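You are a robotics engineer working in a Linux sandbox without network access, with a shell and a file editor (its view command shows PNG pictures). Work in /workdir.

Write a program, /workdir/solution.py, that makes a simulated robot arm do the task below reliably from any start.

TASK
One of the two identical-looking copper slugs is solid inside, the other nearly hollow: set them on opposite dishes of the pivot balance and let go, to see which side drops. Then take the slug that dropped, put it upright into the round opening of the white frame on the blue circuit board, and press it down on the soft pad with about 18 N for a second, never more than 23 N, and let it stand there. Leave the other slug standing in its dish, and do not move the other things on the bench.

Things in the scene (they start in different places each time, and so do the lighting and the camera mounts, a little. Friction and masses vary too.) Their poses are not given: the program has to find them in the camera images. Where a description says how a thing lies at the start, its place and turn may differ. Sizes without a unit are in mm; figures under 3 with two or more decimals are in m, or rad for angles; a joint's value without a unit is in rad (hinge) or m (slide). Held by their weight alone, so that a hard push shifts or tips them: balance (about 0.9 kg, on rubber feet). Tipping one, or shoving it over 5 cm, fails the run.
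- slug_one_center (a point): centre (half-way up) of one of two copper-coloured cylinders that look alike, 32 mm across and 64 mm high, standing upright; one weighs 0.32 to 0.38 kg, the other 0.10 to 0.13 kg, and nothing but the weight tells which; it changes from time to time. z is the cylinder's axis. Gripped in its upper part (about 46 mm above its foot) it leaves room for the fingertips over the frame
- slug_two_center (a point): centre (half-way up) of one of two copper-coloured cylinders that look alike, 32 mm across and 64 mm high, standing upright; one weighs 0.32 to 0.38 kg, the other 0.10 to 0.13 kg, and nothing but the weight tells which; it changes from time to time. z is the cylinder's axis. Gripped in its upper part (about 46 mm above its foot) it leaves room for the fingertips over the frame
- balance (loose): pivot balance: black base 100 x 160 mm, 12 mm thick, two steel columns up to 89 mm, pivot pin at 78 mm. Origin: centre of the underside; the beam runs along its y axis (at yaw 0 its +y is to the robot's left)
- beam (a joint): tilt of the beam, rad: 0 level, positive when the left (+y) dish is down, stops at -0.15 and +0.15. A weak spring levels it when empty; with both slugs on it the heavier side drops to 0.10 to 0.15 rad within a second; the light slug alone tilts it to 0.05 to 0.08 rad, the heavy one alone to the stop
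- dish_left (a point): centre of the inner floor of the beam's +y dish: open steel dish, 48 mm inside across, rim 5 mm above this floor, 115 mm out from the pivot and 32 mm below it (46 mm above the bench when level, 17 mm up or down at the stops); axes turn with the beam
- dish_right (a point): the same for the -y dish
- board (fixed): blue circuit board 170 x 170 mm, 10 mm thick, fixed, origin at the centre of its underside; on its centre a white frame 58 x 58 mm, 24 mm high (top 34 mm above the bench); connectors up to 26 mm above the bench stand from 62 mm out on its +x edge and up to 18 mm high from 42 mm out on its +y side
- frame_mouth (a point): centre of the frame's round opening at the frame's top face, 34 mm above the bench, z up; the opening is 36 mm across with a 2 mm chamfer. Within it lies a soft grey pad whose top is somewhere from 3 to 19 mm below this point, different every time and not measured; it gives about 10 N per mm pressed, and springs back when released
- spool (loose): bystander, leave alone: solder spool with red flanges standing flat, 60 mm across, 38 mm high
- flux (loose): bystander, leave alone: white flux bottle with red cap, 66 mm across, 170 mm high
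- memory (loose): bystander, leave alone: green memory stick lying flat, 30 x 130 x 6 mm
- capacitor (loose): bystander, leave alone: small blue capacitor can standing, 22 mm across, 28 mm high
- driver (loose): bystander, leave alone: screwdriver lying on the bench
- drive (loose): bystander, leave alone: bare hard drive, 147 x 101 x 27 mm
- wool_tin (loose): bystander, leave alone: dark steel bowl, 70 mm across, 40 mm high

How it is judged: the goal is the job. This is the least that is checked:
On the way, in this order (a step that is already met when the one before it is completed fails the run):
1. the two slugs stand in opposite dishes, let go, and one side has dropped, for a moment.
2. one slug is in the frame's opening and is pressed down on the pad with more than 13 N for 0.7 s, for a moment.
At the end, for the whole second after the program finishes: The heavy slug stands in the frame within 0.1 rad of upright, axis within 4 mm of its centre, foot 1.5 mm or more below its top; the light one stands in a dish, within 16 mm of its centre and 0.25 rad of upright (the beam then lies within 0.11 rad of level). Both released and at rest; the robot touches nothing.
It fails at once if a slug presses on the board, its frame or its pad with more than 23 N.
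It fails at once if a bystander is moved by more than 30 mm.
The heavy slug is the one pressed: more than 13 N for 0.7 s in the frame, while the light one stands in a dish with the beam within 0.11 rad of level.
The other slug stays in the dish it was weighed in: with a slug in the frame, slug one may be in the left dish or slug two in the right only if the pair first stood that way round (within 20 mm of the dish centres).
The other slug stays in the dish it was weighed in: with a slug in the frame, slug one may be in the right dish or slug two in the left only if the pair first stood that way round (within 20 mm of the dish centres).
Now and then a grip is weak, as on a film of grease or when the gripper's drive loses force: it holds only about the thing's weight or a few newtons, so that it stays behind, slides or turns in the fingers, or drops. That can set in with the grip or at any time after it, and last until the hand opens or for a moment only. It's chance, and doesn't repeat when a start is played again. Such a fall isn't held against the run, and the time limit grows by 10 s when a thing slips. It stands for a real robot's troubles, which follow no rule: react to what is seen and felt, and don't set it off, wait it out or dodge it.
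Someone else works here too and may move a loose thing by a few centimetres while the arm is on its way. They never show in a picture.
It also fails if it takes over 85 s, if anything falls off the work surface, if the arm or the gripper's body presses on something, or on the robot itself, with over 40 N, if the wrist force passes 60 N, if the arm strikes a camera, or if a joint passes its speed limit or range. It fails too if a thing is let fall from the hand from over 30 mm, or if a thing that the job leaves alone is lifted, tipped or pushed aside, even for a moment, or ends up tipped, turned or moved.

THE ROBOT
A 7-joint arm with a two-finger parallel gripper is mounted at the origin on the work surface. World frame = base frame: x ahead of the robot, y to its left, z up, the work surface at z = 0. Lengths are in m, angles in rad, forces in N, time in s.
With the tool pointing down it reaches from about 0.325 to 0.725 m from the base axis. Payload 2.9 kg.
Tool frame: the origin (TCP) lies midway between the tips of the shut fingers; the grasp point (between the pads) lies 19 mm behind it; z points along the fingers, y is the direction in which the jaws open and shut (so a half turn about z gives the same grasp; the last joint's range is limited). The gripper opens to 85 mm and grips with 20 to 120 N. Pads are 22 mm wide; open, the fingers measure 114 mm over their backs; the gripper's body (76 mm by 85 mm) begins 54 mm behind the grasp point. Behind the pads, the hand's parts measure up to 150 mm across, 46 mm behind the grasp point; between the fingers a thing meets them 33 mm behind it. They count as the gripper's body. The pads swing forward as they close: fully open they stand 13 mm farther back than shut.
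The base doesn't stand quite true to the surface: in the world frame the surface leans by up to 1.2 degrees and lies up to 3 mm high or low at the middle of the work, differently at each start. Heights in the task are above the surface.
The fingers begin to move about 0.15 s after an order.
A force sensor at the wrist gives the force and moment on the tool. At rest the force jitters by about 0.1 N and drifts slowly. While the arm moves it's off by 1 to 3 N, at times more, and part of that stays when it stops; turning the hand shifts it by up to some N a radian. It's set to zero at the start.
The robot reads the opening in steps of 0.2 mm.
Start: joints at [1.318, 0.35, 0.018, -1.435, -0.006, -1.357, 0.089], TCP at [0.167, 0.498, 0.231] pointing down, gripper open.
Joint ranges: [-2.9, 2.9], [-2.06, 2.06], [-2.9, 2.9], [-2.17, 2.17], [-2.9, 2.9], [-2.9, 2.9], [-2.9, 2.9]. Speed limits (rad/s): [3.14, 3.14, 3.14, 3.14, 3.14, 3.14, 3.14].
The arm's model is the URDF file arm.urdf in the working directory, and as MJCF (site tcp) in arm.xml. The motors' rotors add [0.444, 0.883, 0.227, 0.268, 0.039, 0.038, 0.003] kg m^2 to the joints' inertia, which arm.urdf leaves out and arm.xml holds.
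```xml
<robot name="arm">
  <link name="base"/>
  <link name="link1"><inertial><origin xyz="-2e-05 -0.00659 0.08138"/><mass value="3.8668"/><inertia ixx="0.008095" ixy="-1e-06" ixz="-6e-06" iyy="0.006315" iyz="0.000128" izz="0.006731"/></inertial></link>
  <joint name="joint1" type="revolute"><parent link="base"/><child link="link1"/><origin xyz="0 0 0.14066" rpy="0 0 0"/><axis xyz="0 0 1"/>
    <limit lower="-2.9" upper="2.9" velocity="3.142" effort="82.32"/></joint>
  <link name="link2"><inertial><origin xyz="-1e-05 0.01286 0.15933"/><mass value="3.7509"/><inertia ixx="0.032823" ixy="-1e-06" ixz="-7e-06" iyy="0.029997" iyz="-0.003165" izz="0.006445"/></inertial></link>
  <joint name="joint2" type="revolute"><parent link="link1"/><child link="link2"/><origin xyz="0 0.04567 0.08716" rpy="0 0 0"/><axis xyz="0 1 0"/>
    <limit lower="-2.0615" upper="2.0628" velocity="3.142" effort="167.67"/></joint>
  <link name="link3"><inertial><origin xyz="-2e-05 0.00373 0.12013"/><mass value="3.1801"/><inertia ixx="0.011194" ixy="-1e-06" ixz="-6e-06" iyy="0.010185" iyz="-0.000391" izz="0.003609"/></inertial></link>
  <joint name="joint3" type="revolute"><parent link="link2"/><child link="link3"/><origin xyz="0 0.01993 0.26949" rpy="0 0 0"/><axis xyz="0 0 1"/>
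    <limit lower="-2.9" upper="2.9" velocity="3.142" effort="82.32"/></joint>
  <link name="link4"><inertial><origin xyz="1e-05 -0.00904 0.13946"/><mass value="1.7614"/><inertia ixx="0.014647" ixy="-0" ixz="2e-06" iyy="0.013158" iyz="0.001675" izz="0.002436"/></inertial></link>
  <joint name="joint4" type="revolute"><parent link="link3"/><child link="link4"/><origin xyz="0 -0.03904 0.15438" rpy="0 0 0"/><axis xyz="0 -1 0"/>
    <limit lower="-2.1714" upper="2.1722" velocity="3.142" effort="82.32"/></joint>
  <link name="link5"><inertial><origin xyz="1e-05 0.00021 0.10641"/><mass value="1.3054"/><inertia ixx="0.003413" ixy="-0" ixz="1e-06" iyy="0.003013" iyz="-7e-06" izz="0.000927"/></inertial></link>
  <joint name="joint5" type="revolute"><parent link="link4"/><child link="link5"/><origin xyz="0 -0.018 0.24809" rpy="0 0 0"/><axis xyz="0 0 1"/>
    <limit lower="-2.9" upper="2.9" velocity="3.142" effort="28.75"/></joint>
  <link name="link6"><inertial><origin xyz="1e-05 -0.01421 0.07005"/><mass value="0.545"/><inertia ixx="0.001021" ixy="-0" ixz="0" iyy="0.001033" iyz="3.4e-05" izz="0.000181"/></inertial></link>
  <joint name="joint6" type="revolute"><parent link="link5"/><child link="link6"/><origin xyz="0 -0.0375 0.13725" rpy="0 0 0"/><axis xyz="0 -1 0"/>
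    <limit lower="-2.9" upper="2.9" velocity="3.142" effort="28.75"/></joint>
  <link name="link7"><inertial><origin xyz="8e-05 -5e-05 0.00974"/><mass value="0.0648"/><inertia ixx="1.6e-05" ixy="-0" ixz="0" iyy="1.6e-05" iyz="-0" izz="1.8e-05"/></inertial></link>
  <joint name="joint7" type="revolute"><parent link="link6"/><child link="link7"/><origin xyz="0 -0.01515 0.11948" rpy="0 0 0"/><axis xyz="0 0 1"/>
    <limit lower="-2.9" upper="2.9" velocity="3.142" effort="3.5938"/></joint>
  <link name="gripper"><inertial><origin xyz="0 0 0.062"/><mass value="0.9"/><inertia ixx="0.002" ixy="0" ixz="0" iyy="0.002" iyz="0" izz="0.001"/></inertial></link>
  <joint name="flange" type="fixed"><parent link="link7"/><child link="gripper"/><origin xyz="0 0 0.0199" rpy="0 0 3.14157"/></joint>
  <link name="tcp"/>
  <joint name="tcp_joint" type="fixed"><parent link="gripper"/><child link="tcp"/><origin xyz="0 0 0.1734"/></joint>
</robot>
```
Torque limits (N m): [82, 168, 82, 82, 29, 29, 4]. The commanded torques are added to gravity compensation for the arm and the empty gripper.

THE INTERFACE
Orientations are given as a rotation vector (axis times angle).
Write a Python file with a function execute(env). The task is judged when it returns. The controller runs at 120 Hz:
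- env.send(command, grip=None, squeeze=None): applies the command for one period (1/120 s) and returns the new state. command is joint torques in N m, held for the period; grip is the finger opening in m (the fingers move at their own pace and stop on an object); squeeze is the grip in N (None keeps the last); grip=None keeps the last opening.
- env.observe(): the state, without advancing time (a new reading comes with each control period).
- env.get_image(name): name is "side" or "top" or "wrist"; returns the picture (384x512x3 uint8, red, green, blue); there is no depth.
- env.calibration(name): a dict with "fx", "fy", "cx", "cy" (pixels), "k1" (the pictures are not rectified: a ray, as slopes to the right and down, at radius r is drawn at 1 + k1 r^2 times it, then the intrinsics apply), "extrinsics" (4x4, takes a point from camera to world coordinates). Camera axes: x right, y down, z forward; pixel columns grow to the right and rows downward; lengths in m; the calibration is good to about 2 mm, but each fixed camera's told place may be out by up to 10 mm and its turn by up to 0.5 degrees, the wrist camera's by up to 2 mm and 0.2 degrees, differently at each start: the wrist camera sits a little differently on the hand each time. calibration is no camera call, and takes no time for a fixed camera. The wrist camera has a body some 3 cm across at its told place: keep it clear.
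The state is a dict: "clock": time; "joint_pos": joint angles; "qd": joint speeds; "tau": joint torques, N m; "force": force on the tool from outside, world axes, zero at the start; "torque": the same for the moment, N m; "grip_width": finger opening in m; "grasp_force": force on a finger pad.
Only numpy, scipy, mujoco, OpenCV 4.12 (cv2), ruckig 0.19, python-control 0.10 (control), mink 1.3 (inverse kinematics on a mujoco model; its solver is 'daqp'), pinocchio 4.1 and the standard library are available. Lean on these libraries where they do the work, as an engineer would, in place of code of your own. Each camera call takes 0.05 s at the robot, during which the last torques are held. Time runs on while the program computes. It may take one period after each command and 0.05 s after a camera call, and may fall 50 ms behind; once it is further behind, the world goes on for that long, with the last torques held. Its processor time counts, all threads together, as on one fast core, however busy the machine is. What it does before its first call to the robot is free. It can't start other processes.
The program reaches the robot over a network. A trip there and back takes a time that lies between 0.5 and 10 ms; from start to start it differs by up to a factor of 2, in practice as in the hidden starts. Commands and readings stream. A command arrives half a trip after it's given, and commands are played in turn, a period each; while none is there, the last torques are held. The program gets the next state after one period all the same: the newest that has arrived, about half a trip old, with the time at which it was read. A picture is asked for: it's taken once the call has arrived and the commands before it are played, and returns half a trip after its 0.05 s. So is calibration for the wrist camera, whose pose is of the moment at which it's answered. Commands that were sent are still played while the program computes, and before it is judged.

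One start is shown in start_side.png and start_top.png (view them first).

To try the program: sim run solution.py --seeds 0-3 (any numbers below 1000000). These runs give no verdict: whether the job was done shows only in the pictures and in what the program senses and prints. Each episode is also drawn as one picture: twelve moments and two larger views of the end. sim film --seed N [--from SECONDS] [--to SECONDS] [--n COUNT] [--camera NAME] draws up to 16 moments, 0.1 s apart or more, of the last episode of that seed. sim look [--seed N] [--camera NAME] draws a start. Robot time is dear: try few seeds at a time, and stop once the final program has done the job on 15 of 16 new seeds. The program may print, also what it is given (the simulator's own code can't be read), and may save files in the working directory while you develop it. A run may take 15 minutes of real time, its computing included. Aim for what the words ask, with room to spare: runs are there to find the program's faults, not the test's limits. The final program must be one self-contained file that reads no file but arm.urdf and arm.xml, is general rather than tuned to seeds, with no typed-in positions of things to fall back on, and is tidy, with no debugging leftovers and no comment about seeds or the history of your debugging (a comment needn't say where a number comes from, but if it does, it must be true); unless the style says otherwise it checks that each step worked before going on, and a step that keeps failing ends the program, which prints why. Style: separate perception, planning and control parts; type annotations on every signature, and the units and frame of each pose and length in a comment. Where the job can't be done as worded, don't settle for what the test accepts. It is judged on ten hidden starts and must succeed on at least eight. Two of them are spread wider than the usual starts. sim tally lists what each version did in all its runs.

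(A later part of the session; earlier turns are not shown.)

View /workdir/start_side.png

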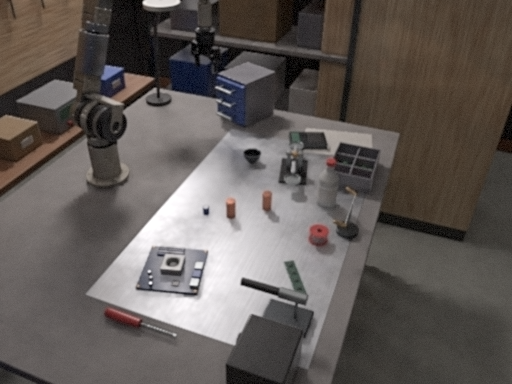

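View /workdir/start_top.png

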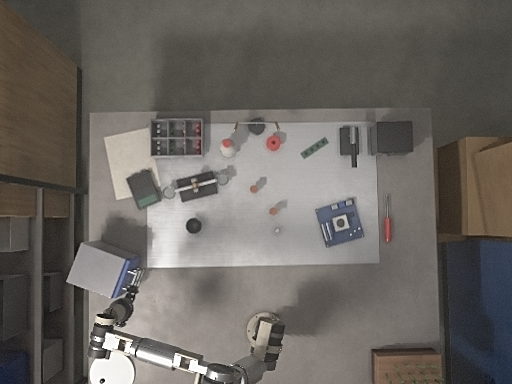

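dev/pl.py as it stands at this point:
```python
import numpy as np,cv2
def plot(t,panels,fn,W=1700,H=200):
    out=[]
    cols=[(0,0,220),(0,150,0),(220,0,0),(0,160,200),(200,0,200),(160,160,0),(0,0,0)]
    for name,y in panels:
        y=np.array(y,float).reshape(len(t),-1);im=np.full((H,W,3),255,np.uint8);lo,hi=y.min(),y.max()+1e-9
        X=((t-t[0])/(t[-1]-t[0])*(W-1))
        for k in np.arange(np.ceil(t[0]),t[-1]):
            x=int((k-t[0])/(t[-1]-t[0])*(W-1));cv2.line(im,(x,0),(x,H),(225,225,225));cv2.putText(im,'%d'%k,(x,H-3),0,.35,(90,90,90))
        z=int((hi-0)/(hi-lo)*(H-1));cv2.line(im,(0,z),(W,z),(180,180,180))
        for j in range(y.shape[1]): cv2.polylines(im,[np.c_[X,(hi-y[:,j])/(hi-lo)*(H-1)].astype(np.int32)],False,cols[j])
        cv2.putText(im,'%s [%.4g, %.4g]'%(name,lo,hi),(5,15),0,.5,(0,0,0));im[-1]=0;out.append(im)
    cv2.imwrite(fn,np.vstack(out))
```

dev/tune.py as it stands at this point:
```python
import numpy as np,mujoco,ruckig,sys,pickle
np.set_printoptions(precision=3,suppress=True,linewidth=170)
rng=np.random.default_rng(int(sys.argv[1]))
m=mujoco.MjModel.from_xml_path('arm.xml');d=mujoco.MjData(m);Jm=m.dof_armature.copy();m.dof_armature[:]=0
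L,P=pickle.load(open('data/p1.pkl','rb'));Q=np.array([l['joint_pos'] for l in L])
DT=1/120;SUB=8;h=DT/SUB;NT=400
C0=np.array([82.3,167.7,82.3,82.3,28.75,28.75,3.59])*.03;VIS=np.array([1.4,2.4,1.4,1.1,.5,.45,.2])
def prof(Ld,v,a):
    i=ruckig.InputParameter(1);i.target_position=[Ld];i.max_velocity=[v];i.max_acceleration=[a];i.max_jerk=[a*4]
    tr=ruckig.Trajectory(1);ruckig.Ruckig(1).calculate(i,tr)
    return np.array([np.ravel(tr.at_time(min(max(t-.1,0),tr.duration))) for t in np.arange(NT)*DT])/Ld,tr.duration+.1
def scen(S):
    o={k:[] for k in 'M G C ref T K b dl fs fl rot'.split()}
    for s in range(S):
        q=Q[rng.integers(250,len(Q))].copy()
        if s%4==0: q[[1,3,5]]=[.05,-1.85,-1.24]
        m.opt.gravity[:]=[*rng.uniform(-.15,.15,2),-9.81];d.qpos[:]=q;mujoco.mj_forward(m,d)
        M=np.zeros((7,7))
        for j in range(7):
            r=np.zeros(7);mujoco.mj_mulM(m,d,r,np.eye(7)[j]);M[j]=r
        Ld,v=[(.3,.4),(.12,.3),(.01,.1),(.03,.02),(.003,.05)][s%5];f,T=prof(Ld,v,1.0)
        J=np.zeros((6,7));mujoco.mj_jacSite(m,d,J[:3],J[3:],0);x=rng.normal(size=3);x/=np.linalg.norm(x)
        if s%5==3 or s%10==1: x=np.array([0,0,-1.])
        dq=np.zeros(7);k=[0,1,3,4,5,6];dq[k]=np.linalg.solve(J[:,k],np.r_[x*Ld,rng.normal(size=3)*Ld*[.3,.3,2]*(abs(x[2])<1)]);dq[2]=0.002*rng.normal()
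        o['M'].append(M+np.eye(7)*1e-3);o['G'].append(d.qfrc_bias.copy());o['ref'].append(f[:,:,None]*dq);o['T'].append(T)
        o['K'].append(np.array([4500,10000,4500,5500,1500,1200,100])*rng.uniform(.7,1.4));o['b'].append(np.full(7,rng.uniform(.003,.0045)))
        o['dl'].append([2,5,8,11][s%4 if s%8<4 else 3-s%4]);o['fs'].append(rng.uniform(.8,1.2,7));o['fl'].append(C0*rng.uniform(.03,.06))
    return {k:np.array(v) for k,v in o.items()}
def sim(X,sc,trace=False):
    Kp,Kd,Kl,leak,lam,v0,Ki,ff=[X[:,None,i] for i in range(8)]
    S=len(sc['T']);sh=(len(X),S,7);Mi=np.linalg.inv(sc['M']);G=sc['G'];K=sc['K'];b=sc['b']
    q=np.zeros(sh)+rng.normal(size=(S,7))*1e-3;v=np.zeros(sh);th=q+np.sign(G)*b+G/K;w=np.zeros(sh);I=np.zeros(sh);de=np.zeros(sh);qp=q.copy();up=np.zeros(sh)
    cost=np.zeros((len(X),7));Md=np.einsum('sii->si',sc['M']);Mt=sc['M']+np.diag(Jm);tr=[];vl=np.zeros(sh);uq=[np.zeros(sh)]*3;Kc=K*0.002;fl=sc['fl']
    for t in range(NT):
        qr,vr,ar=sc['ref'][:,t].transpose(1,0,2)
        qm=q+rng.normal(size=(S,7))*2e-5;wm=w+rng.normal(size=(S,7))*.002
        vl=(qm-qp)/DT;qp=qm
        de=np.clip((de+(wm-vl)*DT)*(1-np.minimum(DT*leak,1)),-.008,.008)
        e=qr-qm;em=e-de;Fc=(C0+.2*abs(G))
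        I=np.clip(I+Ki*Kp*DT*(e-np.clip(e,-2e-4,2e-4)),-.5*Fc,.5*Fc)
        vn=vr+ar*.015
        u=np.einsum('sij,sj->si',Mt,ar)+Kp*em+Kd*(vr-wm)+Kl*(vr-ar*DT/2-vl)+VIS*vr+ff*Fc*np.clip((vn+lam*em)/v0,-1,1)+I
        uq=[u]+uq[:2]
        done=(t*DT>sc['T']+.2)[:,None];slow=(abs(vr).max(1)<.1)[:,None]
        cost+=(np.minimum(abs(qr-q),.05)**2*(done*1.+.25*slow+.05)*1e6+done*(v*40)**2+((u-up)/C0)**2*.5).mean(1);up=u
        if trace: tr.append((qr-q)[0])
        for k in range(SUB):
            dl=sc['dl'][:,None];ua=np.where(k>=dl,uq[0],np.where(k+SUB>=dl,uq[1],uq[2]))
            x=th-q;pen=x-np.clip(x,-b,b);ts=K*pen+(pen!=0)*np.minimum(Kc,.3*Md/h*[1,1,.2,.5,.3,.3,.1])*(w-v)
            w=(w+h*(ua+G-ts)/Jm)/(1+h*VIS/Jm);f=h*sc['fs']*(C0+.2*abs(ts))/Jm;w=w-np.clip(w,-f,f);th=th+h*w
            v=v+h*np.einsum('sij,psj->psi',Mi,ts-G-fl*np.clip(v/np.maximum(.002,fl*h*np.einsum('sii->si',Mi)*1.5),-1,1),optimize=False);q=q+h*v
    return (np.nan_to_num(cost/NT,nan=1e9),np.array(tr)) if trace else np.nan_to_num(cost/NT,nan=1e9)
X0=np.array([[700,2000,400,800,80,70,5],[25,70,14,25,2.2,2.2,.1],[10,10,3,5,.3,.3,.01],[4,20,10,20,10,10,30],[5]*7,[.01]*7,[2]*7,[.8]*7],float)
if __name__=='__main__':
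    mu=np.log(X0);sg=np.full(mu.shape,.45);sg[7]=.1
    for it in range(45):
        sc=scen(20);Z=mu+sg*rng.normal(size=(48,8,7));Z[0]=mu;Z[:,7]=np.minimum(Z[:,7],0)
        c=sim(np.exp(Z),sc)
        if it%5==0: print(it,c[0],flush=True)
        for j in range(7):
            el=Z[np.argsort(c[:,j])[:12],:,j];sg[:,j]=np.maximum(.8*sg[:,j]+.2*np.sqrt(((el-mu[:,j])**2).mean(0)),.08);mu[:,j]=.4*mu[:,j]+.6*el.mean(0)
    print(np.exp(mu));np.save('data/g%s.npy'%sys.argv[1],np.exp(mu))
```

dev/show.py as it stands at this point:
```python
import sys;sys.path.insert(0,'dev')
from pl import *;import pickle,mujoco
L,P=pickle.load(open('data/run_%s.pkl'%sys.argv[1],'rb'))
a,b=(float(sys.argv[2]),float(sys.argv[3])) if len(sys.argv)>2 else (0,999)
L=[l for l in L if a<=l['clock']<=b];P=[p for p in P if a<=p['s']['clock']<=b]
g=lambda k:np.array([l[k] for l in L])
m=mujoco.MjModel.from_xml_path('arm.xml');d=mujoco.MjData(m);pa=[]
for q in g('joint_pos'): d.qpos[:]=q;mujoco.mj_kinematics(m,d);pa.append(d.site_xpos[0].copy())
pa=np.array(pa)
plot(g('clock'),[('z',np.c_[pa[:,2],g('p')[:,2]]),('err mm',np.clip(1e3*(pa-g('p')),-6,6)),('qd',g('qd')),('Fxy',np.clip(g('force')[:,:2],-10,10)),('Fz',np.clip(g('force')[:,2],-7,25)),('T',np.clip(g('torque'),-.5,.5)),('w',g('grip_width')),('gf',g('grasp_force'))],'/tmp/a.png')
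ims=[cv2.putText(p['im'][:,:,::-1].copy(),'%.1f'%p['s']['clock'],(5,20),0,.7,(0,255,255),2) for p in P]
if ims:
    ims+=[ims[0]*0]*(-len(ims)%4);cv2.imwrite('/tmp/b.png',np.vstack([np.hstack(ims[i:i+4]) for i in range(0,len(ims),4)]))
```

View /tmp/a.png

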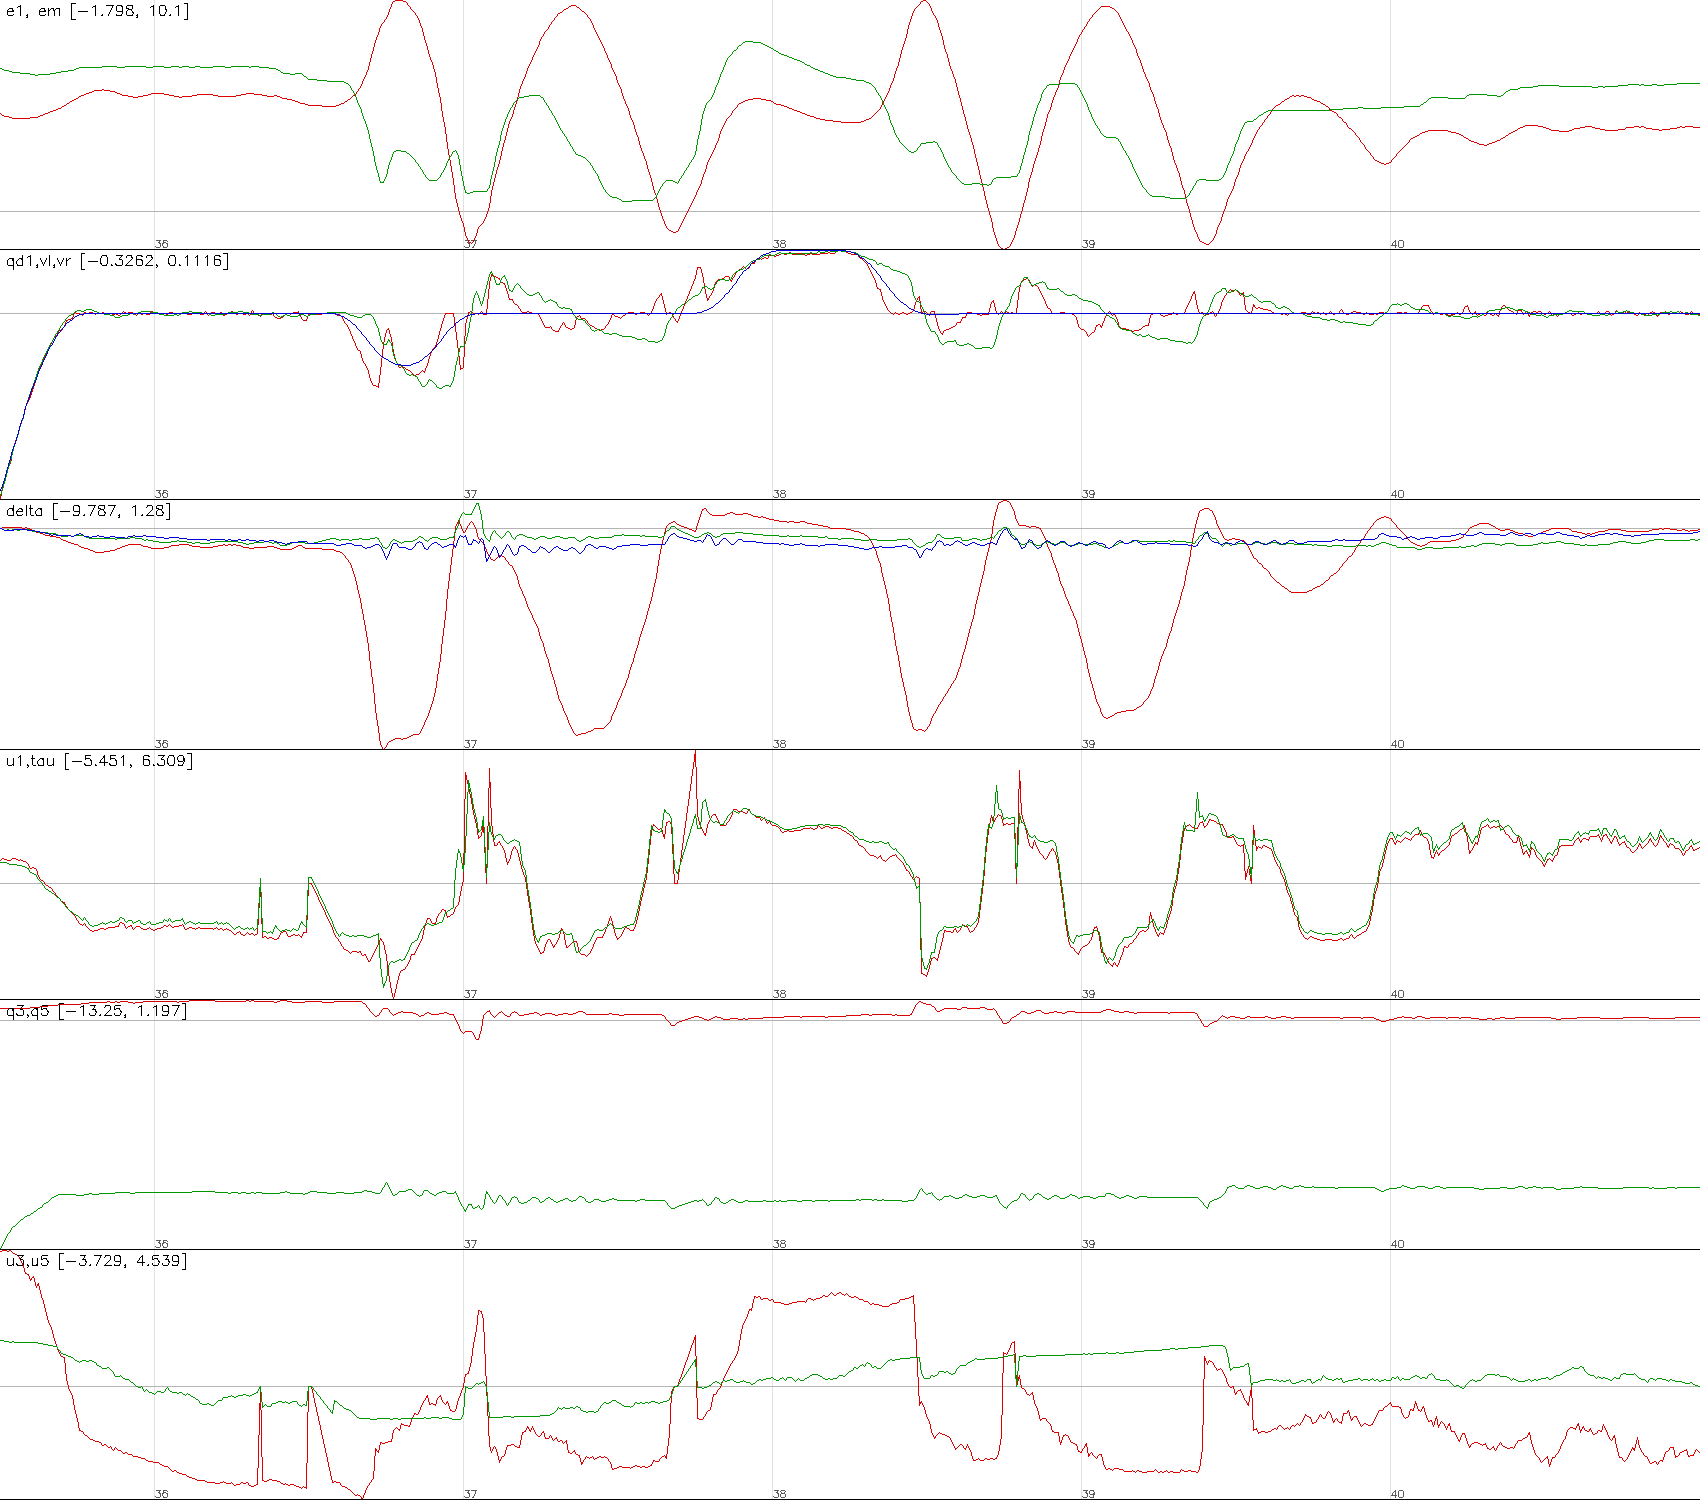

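```bash
cd /workdir; cat > dev/tune1.py <<'E'
import numpy as np,ruckig,sys
sys.path.insert(0,'dev')
np.set_printoptions(precision=4,suppress=True,linewidth=170)
rng=np.random.default_rng(int(sys.argv[1]) if len(sys.argv)>1 else 0)
DT=1/120;SUB=8;h=DT/SUB;NT=420;Jm=.444
def prof(Ld,v):
    i=ruckig.InputParameter(1);i.target_position=[Ld];i.max_velocity=[v];i.max_acceleration=[1.3];i.max_jerk=[6]
    tr=ruckig.Trajectory(1);ruckig.Ruckig(1).calculate(i,tr)
    return np.array([np.ravel(tr.at_time(min(max(t-.2,0),tr.duration))) for t in np.arange(NT)*DT]),tr.duration+.2
def scen(S):
    r=rng.uniform(.35,.7,S);M=.45+5.2*r*r;o=dict(M=M,G=rng.uniform(-.5,.5,S)*rng.uniform(0,1,S)**.5,K=rng.uniform(2200,4500,S),b=rng.uniform(.0032,.0044,S),dl=rng.integers(1,11,S),fs=rng.uniform(.85,1.15,S),fl=rng.uniform(.07,.14,S),c=rng.uniform(2,10,S),sc=rng.uniform(.98,1.0,S))
    P=[prof(*[(.4,.45),(.15,.45),(.02,.45),(.06,.12),(.004,.12),(.001,.02)][s%6]) for s in range(S)]
    o['ref']=np.array([p[0]/r[s]*rng.choice([-1,1])*rng.uniform(.4,1) for s,p in enumerate(P)]);o['T']=np.array([p[1] for p in P]);o['Mh']=M*rng.uniform(.95,1.05,S);o['side']=rng.uniform(-1,1,S)
    return o
def sim(X,sc,law,trace=False):
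    S=len(sc['T']);sh=(len(X),S);p=[X[:,i,None] for i in range(X.shape[1])];M,G,K,b=sc['M'],sc['G'],sc['K'],sc['b']
    q=np.zeros(sh)+rng.normal(size=S)*5e-4;v=np.zeros(sh);th=q+np.where(abs(G)>sc['fl'],np.sign(G),sc['side'])*b+G/K;w=np.zeros(sh)
    st=dict(I=np.zeros(sh),de=np.zeros(sh),d=th-q+rng.normal(size=S)*1e-3,vl=np.zeros(sh));qp=q.copy();up=np.zeros(sh);uq=[up]*3;cost=np.zeros(len(X));tr=[]
    for t in range(NT):
        qr,vr,ar=sc['ref'][:,t].T;qm=q+rng.normal(size=S)*2e-5;wm=w*sc['sc']+rng.normal(size=S)*.002;vl=(qm-qp)/DT;qp=qm
        u=law(p,st,qr-qm,vr,ar,wm,vl,sc['Mh'],G);uq=[u]+uq[:2]
        done=t*DT>sc['T']+.1
        cost+=(np.minimum(abs(qr-q),.05)**2*(done+.15)*1e6+done*(v*50)**2+((u-up)/2.5)**2*.5).mean(1);up=u
        if trace: tr.append((qr-q)[0])
        for k in range(SUB):
            ua=np.where(k>=sc['dl'],uq[0],uq[1] if k else np.where(sc['dl']>8,uq[2],uq[1]))
            x=th-q;pen=x-np.clip(x,-b,b);ts=K*pen+(pen!=0)*sc['c']*(w-v)
            w=(w+h*(ua+G-ts)/Jm)/(1+h*1.4/Jm);f=h*sc['fs']*(2.47+.2*abs(ts))/Jm;w=w-np.clip(w,-f,f);th=th+h*w
            v=v+h*(ts-G)/M;f=h*sc['fl']/M;v=v-np.clip(v,-f,f);q=q+h*v
    c=np.nan_to_num(cost/NT,nan=1e9)
    return (c,np.array(tr)) if trace else c
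def old(p,s,e,vr,ar,wm,vl,M,G):
    Kp,Kd,Kl,leak,lam,v0,Ki,ff=p
    s['de']=np.clip((s['de']+(wm-vl)*DT)*(1-np.minimum(DT*leak,1)),-.008,.008);em=e-s['de'];Fc=2.5+.2*abs((M+Jm)*ar)
    s['I']=np.clip(s['I']+Ki*Kp*DT*(e-np.clip(e,-2e-4,2e-4)),-.5*Fc,.5*Fc)
    return (M+Jm)*ar+Kp*em+Kd*(vr-wm)+Kl*(vr-vl)+1.4*vr+ff*Fc*np.clip((vr+ar*.015+lam*em)/v0,-1,1)+s['I']
def new(p,s,e,vr,ar,wm,vl,M,G):
    kp,kd,t0,B,kap,vmax,Kv,v0,ff,pull,B2,ft=p
    s['d']=s['d']+(wm-vl)*DT;s['d']-=(s['d']-np.clip(s['d'],-B2,B2))*np.minimum(pull*DT,1)
    want=M*(ar+kp*e+kd*(vr-vl))+G
    dd=B*np.clip(want/t0,-1,1)
    ws=vl+np.clip(kap*(dd-s['d']),-vmax,vmax)
    return Jm*ar+(want-G)*ft+Kv*(ws-wm)+1.4*vr+np.minimum(ff,1.)*(2.5+.2*abs(want))*np.clip(ws/v0,-1,1)
def new2(p,s,e,vr,ar,wm,vl,M,G):
    kp,kd,t0,B,kap,vmax,Kv,v0,ff,pull,B2,ft,al,ke=p
    s['d']=s['d']+(wm-vl)*DT;s['d']-=(s['d']-np.clip(s['d'],-B2,B2))*np.minimum(pull*DT,1)
    want=M*(ar+kp*e+kd*(vr-vl))+G
    dd=B*np.clip(want/t0,-1,1)
    ws=vr+(al-1)*(vl-vr)+np.clip(kap*(dd-s['d']),-vmax,vmax)+ke*e
    return Jm*ar+(want-G)*ft+Kv*(ws-wm)+1.4*vr+np.minimum(ff,1.)*(2.5+.2*abs(want))*np.clip(ws/v0,-1,1)
X0={'old':[650,15,27,5,14,.004,4,.85],'new':[100,16,.4,.004,20,.1,20,.005,.85,20,.004,1],'new2':[100,16,.4,.004,20,.1,20,.005,.85,20,.004,1,1.5,3]}
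if __name__=='__main__':
    n=sys.argv[2];law=globals()[n];mu=np.log(X0[n]);sg=np.full(len(mu),.4)
    for it in range(61):
        sc=scen(90);Z=mu+sg*rng.normal(size=(64,len(mu)));Z[0]=mu;c=sim(np.exp(Z),sc,law)
        if it%15==0: print(n,it,c[0],flush=True)
        el=Z[np.argsort(c)[:12]];sg=np.maximum(.8*sg+.2*np.sqrt(((el-mu)**2).mean(0)),.05);mu=.4*mu+.6*el.mean(0)
    print(np.exp(mu).round(4).tolist())
E
export OMP_NUM_THREADS=1; i=0; time (for n in old new new2 new2; do i=$((i+1)); python dev/tune1.py $i $n > /tmp/t$i.txt 2>&1 & done; wait); cat /tmp/t?.txt
```

```text
old 0 2.95622411298637
old 15 1.0445058286701332
old 30 0.9189697949644471
old 45 0.8046245625071125
old 60 0.7798664666628148
[895.309, 22.456, 79.4937, 4.9831, 10.5858, 0.0014, 10.4865, 0.6971]
new 0 3.5853554579042983
new 15 0.8575879985117411
new 30 0.7490065454429607
new 45 0.5665355052774453
new 60 0.5334323362608916
[285.9737, 13.9516, 0.8251, 0.0043, 22.9077, 0.1873, 11.7401, 0.0141, 0.8009, 3.2131, 0.001, 1.0342]
new2 0 1.9384094058448451
new2 15 0.8937580657436175
new2 30 0.6421172066739755
new2 45 0.514388668371893
new2 60 0.43067565001587427
[320.8923, 4.225, 0.3216, 0.0032, 20.6068, 0.1202, 15.6649, 0.0091, 0.7881, 3.0235, 0.0016, 1.0207, 0.5205, 3.6426]
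new2 0 1.85055818023668
new2 15 0.7559601092595145
new2 30 0.6669279766817781
new2 45 0.5142571449757468
new2 60 0.4501736218572424
[426.0322, 10.1122, 0.0433, 0.0032, 23.9067, 0.1562, 11.3812, 0.0036, 0.8232, 5.0089, 0.0029, 1.0292, 0.9263, 3.5203]

real	1m4.016s
user	4m7.823s
sys	0m0.116s
```

```bash
cd /workdir; cat > dev/chk.py <<'E'
import sys;sys.argv=['x','5'];sys.path.insert(0,'dev')
import numpy as np,tune1 as T,tune as F
from pl import plot
sc=T.scen(240)
C=[[650,15,27,5,14,.004,4,.85],[895,22,79,5,10.6,.0014,10.5,.7],[895,22,79,5,14,.004,8,.85],[800,20,65,5,14,.004,6,.85],[800,20,65,5,14,.004,6,.7],[700,20,70,5,14,.004,6,.7],[700,24,80,6,14,.004,6,.7],[600,20,60,5,14,.004,4,.6]]
print(T.sim(np.array(C,float),sc,T.old))
N=np.array([[426,10.1,.043,.0032,24,.156,11.4,.0036,.82,5,.0029,1.03,.93,3.5],[370,7,.2,.0032,22,.14,13,.004,.82,4,.002,1,1,3.5],[370,7,.2,.0032,22,.14,13,.004,.82,4,.002,1,.7,3.5]])
print(T.sim(N,sc,T.new2))
base=np.array([[650,2500,550,950,180,130,12],[15,38,13,20,3,1.9,.12],[27,28,5,5,.3,.8,.02],[5,7,8,10,8,11,18],[14]*7,[.004]*7,[4,6,4,6,8,3,3],[.85]*7],float)
X=[]
for c in C:
    x=base.copy();x[:,0]=c;X.append(x)
s=F.scen(60);s['K'][:,0]*=.8
print(F.sim(np.array(X),s))
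E
python dev/chk.py
```

```text
[2.392 0.797 0.82  0.833 0.827 0.852 0.836 1.018]
[0.48  0.576 0.537]
[[8.794e-01 4.842e-02 5.382e-01 5.136e-02 3.426e-02 5.455e-01 1.767e-01]
 [3.212e+76 3.024e+74 1.316e+76 1.155e+74 6.719e+75 1.221e+72 1.846e+74]
 [1.833e+76 2.011e+74 7.912e+75 9.400e+73 3.391e+75 7.101e+71 1.166e+74]
 [2.282e+62 2.819e+60 1.130e+62 1.348e+60 3.804e+61 9.283e+57 1.490e+60]
 [3.255e+62 4.289e+60 1.677e+62 2.080e+60 4.751e+61 1.431e+58 2.361e+60]
 [1.293e+66 1.308e+64 5.827e+65 4.835e+63 2.633e+65 5.737e+61 7.243e+63]
 [2.604e+76 2.480e+74 1.062e+76 1.007e+74 5.266e+75 8.986e+71 1.522e+74]
 [3.607e+51 4.016e+49 1.795e+51 1.594e+49 6.651e+50 2.106e+47 1.896e+49]]
```

```bash
cd /workdir; python - <<'E'
s=open('dev/tune.py').read()
s=s.replace("Kl*(vr-ar*DT/2-vl)","Kl*lv").replace("        vn=vr+ar*.015\n","        vn=vr+ar*.015;lv=vr-vl;lv[...,0]=np.clip(np.einsum('sj,psj->ps',sc['M'][:,0],lv)/sc['M'][:,0,0],-.08,.08)\n")
s=s.replace("i.max_jerk=[a*4]","i.max_jerk=[6]").replace("prof(Ld,v,1.0)","prof(Ld,v,1.3)").replace("[4500,10000","[3600,10000").replace("Kc=K*0.002","Kc=K*0.0015")
s=s.replace("X0=np.array([[700,2000,400,800,80,70,5],[25,70,14,25,2.2,2.2,.1],[10,10,3,5,.3,.3,.01],[4,20,10,20,10,10,30],[5]*7,[.01]*7,[2]*7,[.8]*7],float)","X0=np.array([[750,2500,550,950,180,130,12],[20,38,13,20,3,1.9,.12],[60,28,5,5,.3,.8,.02],[5,7,8,10,8,11,18],[14]*7,[.004]*7,[6,6,4,6,8,3,3],[.85]*7],float)")
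s=s.replace("sg[7]=.1","sg*=.6;sg[[4,5,7]]=0").replace("+.2*np.sqrt(((el-mu[:,j])**2).mean(0)),.08)","+.2*np.sqrt(((el-mu[:,j])**2).mean(0)),.08*(sg[:,j]>0))").replace("scen(20)","scen(40)")
open('dev/tune.py','w').write(s)
E
python dev/chk.py; export OMP_NUM_THREADS=1; for i in 1 2 3; do python dev/tune.py $i > /tmp/t$i.txt 2>&1 & done; wait; tail -n 11 /tmp/t[123].txt
```

```text
[2.392 0.797 0.82  0.833 0.827 0.852 0.836 1.018]
[0.48  0.576 0.537]
[[0.653 0.052 0.185 0.054 0.034 0.586 0.181]
 [0.394 0.052 0.2   0.055 0.035 0.594 0.182]
 [0.403 0.052 0.215 0.055 0.036 0.579 0.181]
 [0.406 0.051 0.195 0.055 0.035 0.577 0.181]
 [0.383 0.051 0.202 0.055 0.035 0.584 0.18 ]
 [0.396 0.053 0.174 0.055 0.038 0.609 0.189]
 [0.396 0.052 0.145 0.054 0.037 0.582 0.182]
 [0.442 0.052 0.19  0.054 0.035 0.607 0.181]]
==> /tmp/t1.txt <==
30 [0.411 0.059 0.212 0.072 0.033 0.489 0.152]
35 [0.853 0.049 0.578 0.054 0.065 0.544 0.219]
40 [0.533 0.043 0.289 0.045 0.031 0.471 0.164]
[[ 664.029 3183.247  639.022  944.718  195.851  156.435   22.936]
 [  21.183   33.223    8.994   18.88     4.491    1.937    0.186]
 [  79.423   45.419    3.862    4.947    0.309    2.47     0.07 ]
 [   6.065    6.431    5.296   13.112    3.886   19.921   15.108]
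 [  14.      14.      14.      14.      14.      14.      14.   ]
 [   0.004    0.004    0.004    0.004    0.004    0.004    0.004]
 [  11.873   10.981    5.728    8.698   22.694    3.558    3.101]
 [   0.85     0.85     0.85     0.85     0.85     0.85     0.85 ]]

==> /tmp/t2.txt <==
30 [0.456 0.049 0.164 0.064 0.035 0.42  0.16 ]
35 [0.593 0.059 0.373 0.071 0.027 0.45  0.124]
40 [0.333 0.045 0.127 0.056 0.032 0.471 0.126]
[[ 624.178 3184.698  642.478  878.428  198.662  148.012   23.943]
 [  22.069   28.823    6.792   18.586    4.57     1.5      0.147]
 [  56.462   45.051    6.044    5.314    0.246    2.386    0.19 ]
 [   7.119    8.172    5.619   12.426    4.479   17.208   18.656]
 [  14.      14.      14.      14.      14.      14.      14.   ]
 [   0.004    0.004    0.004    0.004    0.004    0.004    0.004]
 [  11.292    9.507    8.416   12.373   26.734    3.81     2.985]
 [   0.85     0.85     0.85     0.85     0.85     0.85     0.85 ]]

==> /tmp/t3.txt <==
30 [0.343 0.048 0.23  0.055 0.031 0.336 0.157]
35 [    2762.609   538695.957    24386.819  5397092.258  1918086.551 75374405.94    349642.63 ]
40 [0.503 0.046 0.237 0.055 0.032 0.501 0.13 ]
[[ 623.923 3289.249  578.446  961.808  226.37   150.72    24.671]
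 [  24.956   30.962   10.064   18.835    4.269    1.832    0.118]
 [  81.213   42.371    4.649    3.907    0.311    2.51     0.162]
 [   5.904    7.43     6.292   13.629    4.591   20.966   16.682]
 [  14.      14.      14.      14.      14.      14.      14.   ]
 [   0.004    0.004    0.004    0.004    0.004    0.004    0.004]
 [   9.591    9.838   16.862    7.876   24.329    3.146    2.979]
 [   0.85     0.85     0.85     0.85     0.85     0.85     0.85 ]]
```

```bash
cd /workdir; cat > dev/t3.py <<'E'
import pickle,time,sys
exec(open('solution.py').read())
np.set_printoptions(precision=4,suppress=True,linewidth=150)
L,P=pickle.load(open('data/run_10398.pkl','rb'))
n=np.array([.017,.0014,1]);B=Bench(n/np.linalg.norm(n),np.array([.52,0,0.]))
def V(i):
    p=P[i];v=View(p['im'],p['c']);v.hide_hand(p['T'],p['s']['grip_width']);return v
bal=B.upright(np.array([.579,.31]),0,.226)
for gam in (1,1.6,2.2):
    o=[]
    for i in (1,5,6,10,11,12,13,14):
        v=V(i);f=-(v.grey/np.median(v.grey))**gam;b,s=fit_block(v,f,.06,bal,BASE_SIZE,.012,.01);o.append(B.height_of(b[:3,3]))
    for i in (15,16,17):
        v=V(i);f=(np.maximum(v.grey+v.warmth*(gam==1),0)/np.median(v.grey))**gam;b,s=fit_block(v,f,.1,B.upright(np.array([.585,-.344]),.034,-.06),FRAME_SIZE,0,.01);o.append(B.height_of(b[:3,3])-.034)
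    print(gam,np.array(o)*1e3)
print('disc radius: height error if z is free')
for i,xy in ((1,(.514,.152)),(2,(.514,.152)),(3,(.514,.152)),(2,(.589,.094)),(3,(.589,.094)),(4,(.589,.094)),(7,(.589,.094)),(8,(.589,.094))):
    v=V(i);a=locate_standing_slug(v,B,B.upright(np.array(xy),0),.02);b=locate_standing_slug(v,B,B.upright(np.array(xy),0),.02,.03)
    print(i,None if a is None else a[:3,3],None if b is None else (b[:3,3],B.height_of(b[:3,3])))
print('weigh');v=V(12)
for side in (1,-1):
  for dip in (.125,0,-.125):
    g=dish_pose(bal,side,dip)
    b=locate_standing_slug(v,B,g,.02,.03);h,s=fit_slug(v,g,(.004,.004,.03,.01,.01),(8,5,3,3));h2,s2=fit_slug(v,g,(.003,.003,.001,.01,.01),(8,5,3,3))
    print(side,dip,None if b is None else round(B.height_of(apply(b,SLUG_TOP)),4),'hull',round(B.height_of(apply(h,SLUG_TOP)),4),round(s,2),'fixed',round(s2,2),round(slug_match(v,h2),2),(np.linalg.inv(g)@h2)[:3,3])
print('held');ims=[]
for i in (4,5,9,10,14,15,16):
    v=V(i);T=P[i]['T'];o=[]
    for sp,mod in (((.004,.002,.005,.01,.08),SLUG_HULL),((.004,.002,.005,.005,.005),SLUG_HULL),((.004,.002,.0003,.005,.005),SLUG_FACE),((.004,.002,.01,.005,.005),SLUG_FACE)):
        s,su=fit_slug(v,T@USUAL_HOLD,sp,(8,4,3,3),mod);h=np.linalg.inv(T)@s;o+=[(h[:3,3]*1e3).round(1),round(h[0,2],3),round(su,2)]
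    print(i,*o,round(slug_match(v,s),2))
    im=P[i]['im'][:,:,::-1].copy();im[v.hidden>0,1]//=2;im=cv2.resize(im,None,fx=3,fy=3,interpolation=cv2.INTER_CUBIC)
    for q in v.project(apply(T@USUAL_HOLD,SLUG_HULL)): cv2.circle(im,tuple((q*3+1.5).astype(int)),1,(0,255,0),-1)
    ims.append(im[560:1060,630:1030])
ims.append(ims[0]*0);cv2.imwrite('/tmp/b.png',np.vstack([np.hstack(ims[:4]),np.hstack(ims[4:])]))
for l in L:
    if 7.42<l['clock']<7.72: print(round(l['clock'],3),round(l['grip_width'],4),round(l['grasp_force'],1),l['force'].round(1))
E
python dev/t3.py
```

View /tmp/b.png

```text
1 [-2.5686 -7.5796 -8.6191 -0.784  -1.7359 -2.6782 -8.1021 -8.0837  2.3214  2.4662  2.9277]
1.6 [-2.1274 -1.3955 -8.5618 -0.7058 -1.4088 -2.3564 -3.2551 -1.4482  1.8897  2.0653  2.5004]
2.2 [-1.7085 -1.2015 -8.478  -0.6006 -1.0924 -1.9962 -2.469  -1.3559  1.6726  1.8349  2.184 ]
disc radius: height error if z is free
1 [ 0.512   0.1529 -0.0001] (array([ 0.5111,  0.1513, -0.0029]), -0.0028778860628233594)
2 [ 0.5139  0.1522 -0.0005] (array([ 0.5135,  0.1543, -0.006 ]), -0.005924278293765754)
3 [ 0.5139  0.1523 -0.0003] (array([ 0.5133,  0.1547, -0.0053]), -0.005159959116860032)
2 [ 0.5906  0.0976 -0.0017] (array([ 0.5924,  0.0968, -0.0061]), -0.00473935513314628)
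3 [ 0.5908  0.0966 -0.0016] (array([ 0.5922,  0.0974, -0.0063]), -0.0049633012332530495)
4 [ 0.5908  0.0966 -0.0016] (array([ 0.5923,  0.0973, -0.0061]), -0.0046926503986698025)
7 [ 0.5888  0.0937 -0.0016] (array([ 0.5891,  0.093 , -0.0029]), -0.0015863457344754742)
8 [ 0.5888  0.0937 -0.0019] (array([ 0.5891,  0.0931, -0.0035]), -0.002156410897116733)
weigh
1 0.125 0.0898 hull 0.0858 0.95 fixed 0.57 0.84 [ 0.0005  0.0008 -0.0001]
1 0 0.1021 hull 0.0953 0.59 fixed 0.48 0.84 [ 0.0015 -0.0034 -0.0002]
1 -0.125 0.1002 hull 0.0939 0.57 fixed 0.38 0.71 [ 0.001  -0.0031 -0.0001]
-1 0.125 0.0989 hull 0.1085 0.54 fixed 0.45 0.64 [-0.0058 -0.007   0.0007]
-1 0 0.1247 hull 0.1162 0.57 fixed 0.61 0.68 [-0.0041 -0.0013  0.0002]
-1 -0.125 0.1213 hull 0.1191 0.69 fixed 0.57 0.72 [-0.0023  0.0016 -0.0002]
held
4 [-2.1 -1.  30.2] 0.022 1.0 [-2.6 -0.8 32.3] 0.0 1.0 [ 0.  -1.1 29. ] 0.0 0.52 [-1.9 -0.8 31.5] -0.0 0.78 0.94
5 [-2.  -1.  30.4] 0.023 1.0 [-2.6 -0.8 32.7] 0.001 1.0 [ 0.3 -1.1 29. ] 0.0 0.54 [-2.7 -0.7 32.9] -0.0 0.88 0.95
9 [-1.8 -1.2 30. ] 0.016 1.0 [-2.2 -1.1 31.5] 0.0 1.0 [-0.2 -1.3 29. ] 0.0 0.54 [-0.7 -1.2 29.6] 0.0 0.54 0.94
10 [-2.  -1.1 30.1] 0.018 1.0 [-2.3 -1.1 31.7] 0.0 1.0 [-0.2 -1.3 29. ] 0.0 0.54 [-0.8 -1.2 29.7] -0.0 0.54 0.93
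14 [-1.5 -1.  30.1] 0.014 1.0 [-1.9 -0.9 31.5] 0.0 1.0 [ 0.1 -1.1 29. ] 0.0 0.54 [-2.8 -0.8 32.7] -0.0 0.71 0.96
15 [-1.5 -1.1 29.9] 0.011 1.0 [-1.7 -1.  31. ] 0.0 1.0 [-0.2 -1.2 29. ] 0.0 0.55 [ 2.8 -1.6 25.2] 0.0 1.0 0.8
16 [-1.5 -0.9 30. ] 0.009 0.94 [-1.7 -0.8 30.9] 0.0 0.94 [-0.2 -1.2 29. ] 0.0 0.57 [ 2.6 -1.6 25.3] 0.0 0.96 0.79
7.425 0.0473 0.0 [-4.9  3.6  0.6]
7.433 0.0461 0.0 [-4.5  3.9  1. ]
7.442 0.0448 0.0 [-4.9  3.6  0.9]
7.45 0.0436 0.0 [-4.5  3.7  0.8]
7.458 0.0424 0.0 [-4.6  3.5  1.1]
7.467 0.0412 0.0 [-4.6  3.6  1.1]
7.475 0.0397 0.0 [-4.7  3.8  1. ]
7.483 0.0385 0.0 [-4.8  3.9  0.8]
7.492 0.0372 0.0 [-4.8  3.8  0.7]
7.5 0.036 0.0 [-4.8  4.   1. ]
7.508 0.0348 0.5 [-4.7  3.9  1. ]
7.517 0.0336 1.0 [-4.4  4.2  2.3]
7.525 0.0323 9.2 [-9.9  2.3  4.1]
7.533 0.0314 48.0 [-7.2  5.2 13.7]
7.542 0.0311 59.9 [-6.7  2.6 -1.3]
7.55 0.0311 59.5 [-4.5  3.5 -0.1]
7.558 0.0311 59.9 [-4.2  4.4  3.5]
7.567 0.0311 60.3 [-5.9  4.2 10.3]
7.575 0.0311 59.8 [-4.8  4.3  7.7]
7.583 0.0311 59.8 [-5.   4.3  7.4]
7.592 0.0311 59.7 [-5.1  4.3  5.2]
7.6 0.0311 59.4 [-4.9  4.2  3.4]
7.608 0.0311 59.5 [-5.3  4.2  4.4]
7.617 0.0311 59.5 [-5.4  4.3  6. ]
7.625 0.0311 59.7 [-5.   4.4  7.3]
7.633 0.0311 59.8 [-4.7  4.5  7.1]
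7.642 0.0311 59.6 [-4.9  4.1  5.6]
7.65 0.0311 59.6 [-4.8  4.1  4.6]
7.658 0.0311 59.6 [-5.6  4.1  5. ]
7.667 0.0311 59.6 [-5.1  3.9  4.7]
7.675 0.0311 59.6 [-4.8  4.   3.6]
7.683 0.0311 59.3 [-4.6  3.7  2.3]
7.692 0.0311 59.2 [-4.7  3.7  0.3]
7.7 0.0311 59.4 [-4.4  3.6 -0.8]
7.708 0.0311 59.4 [-4.5  3.9 -1.5]
7.717 0.0311 59.5 [-4.4  3.8 -2.2]
```

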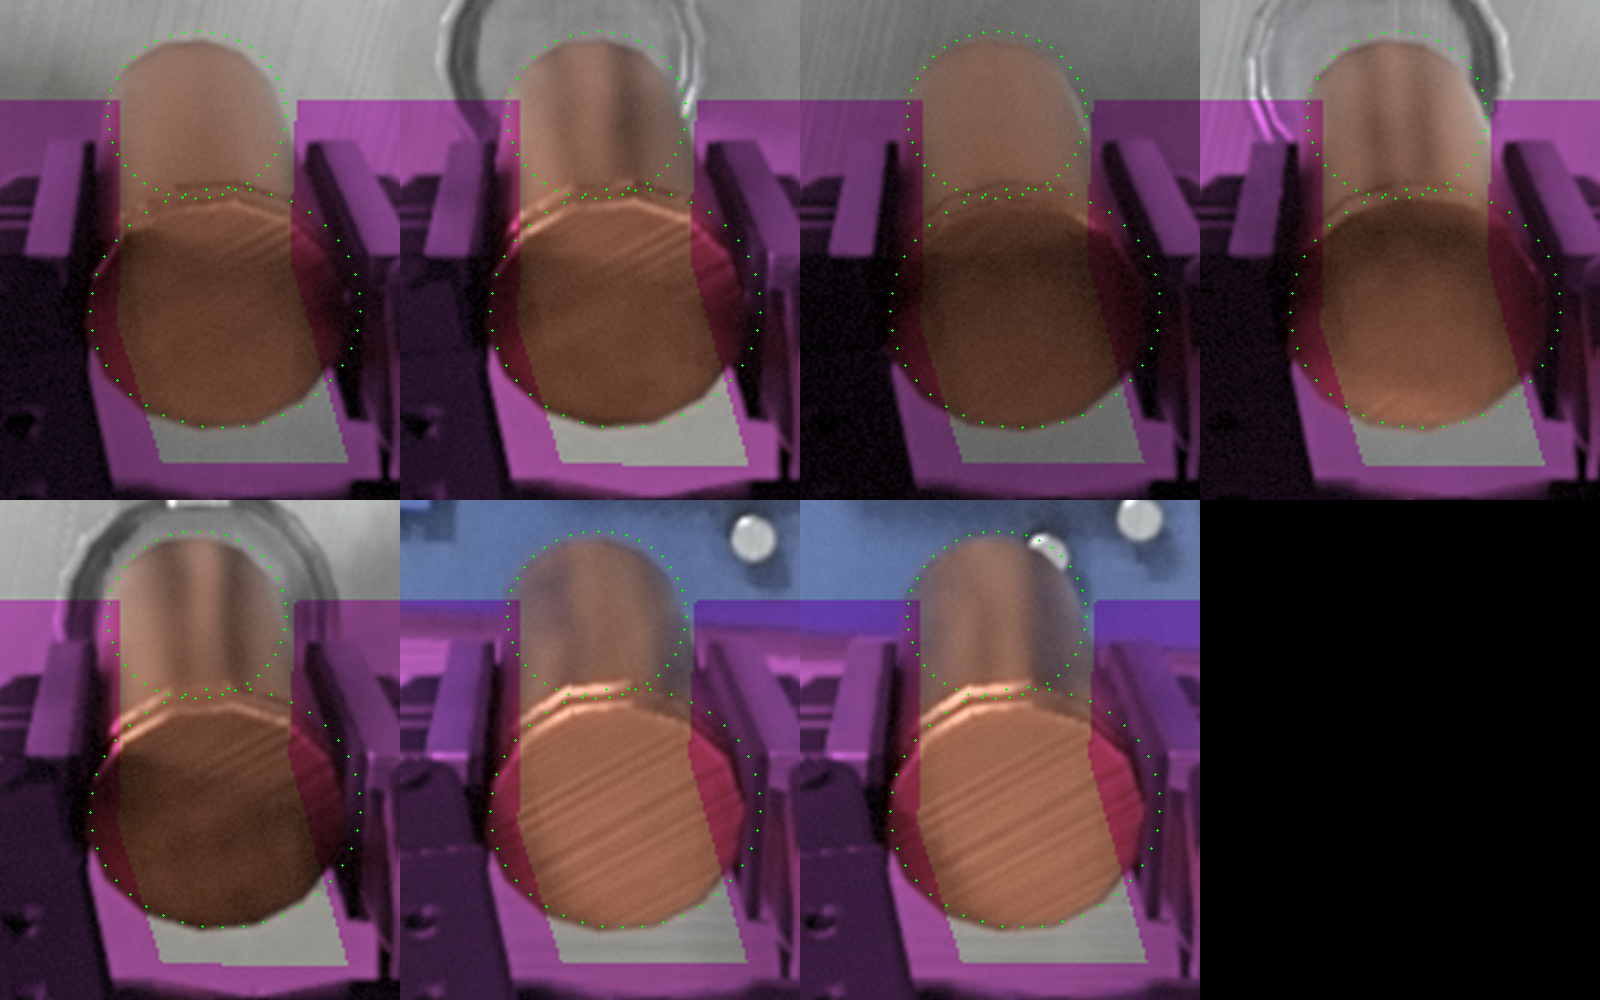

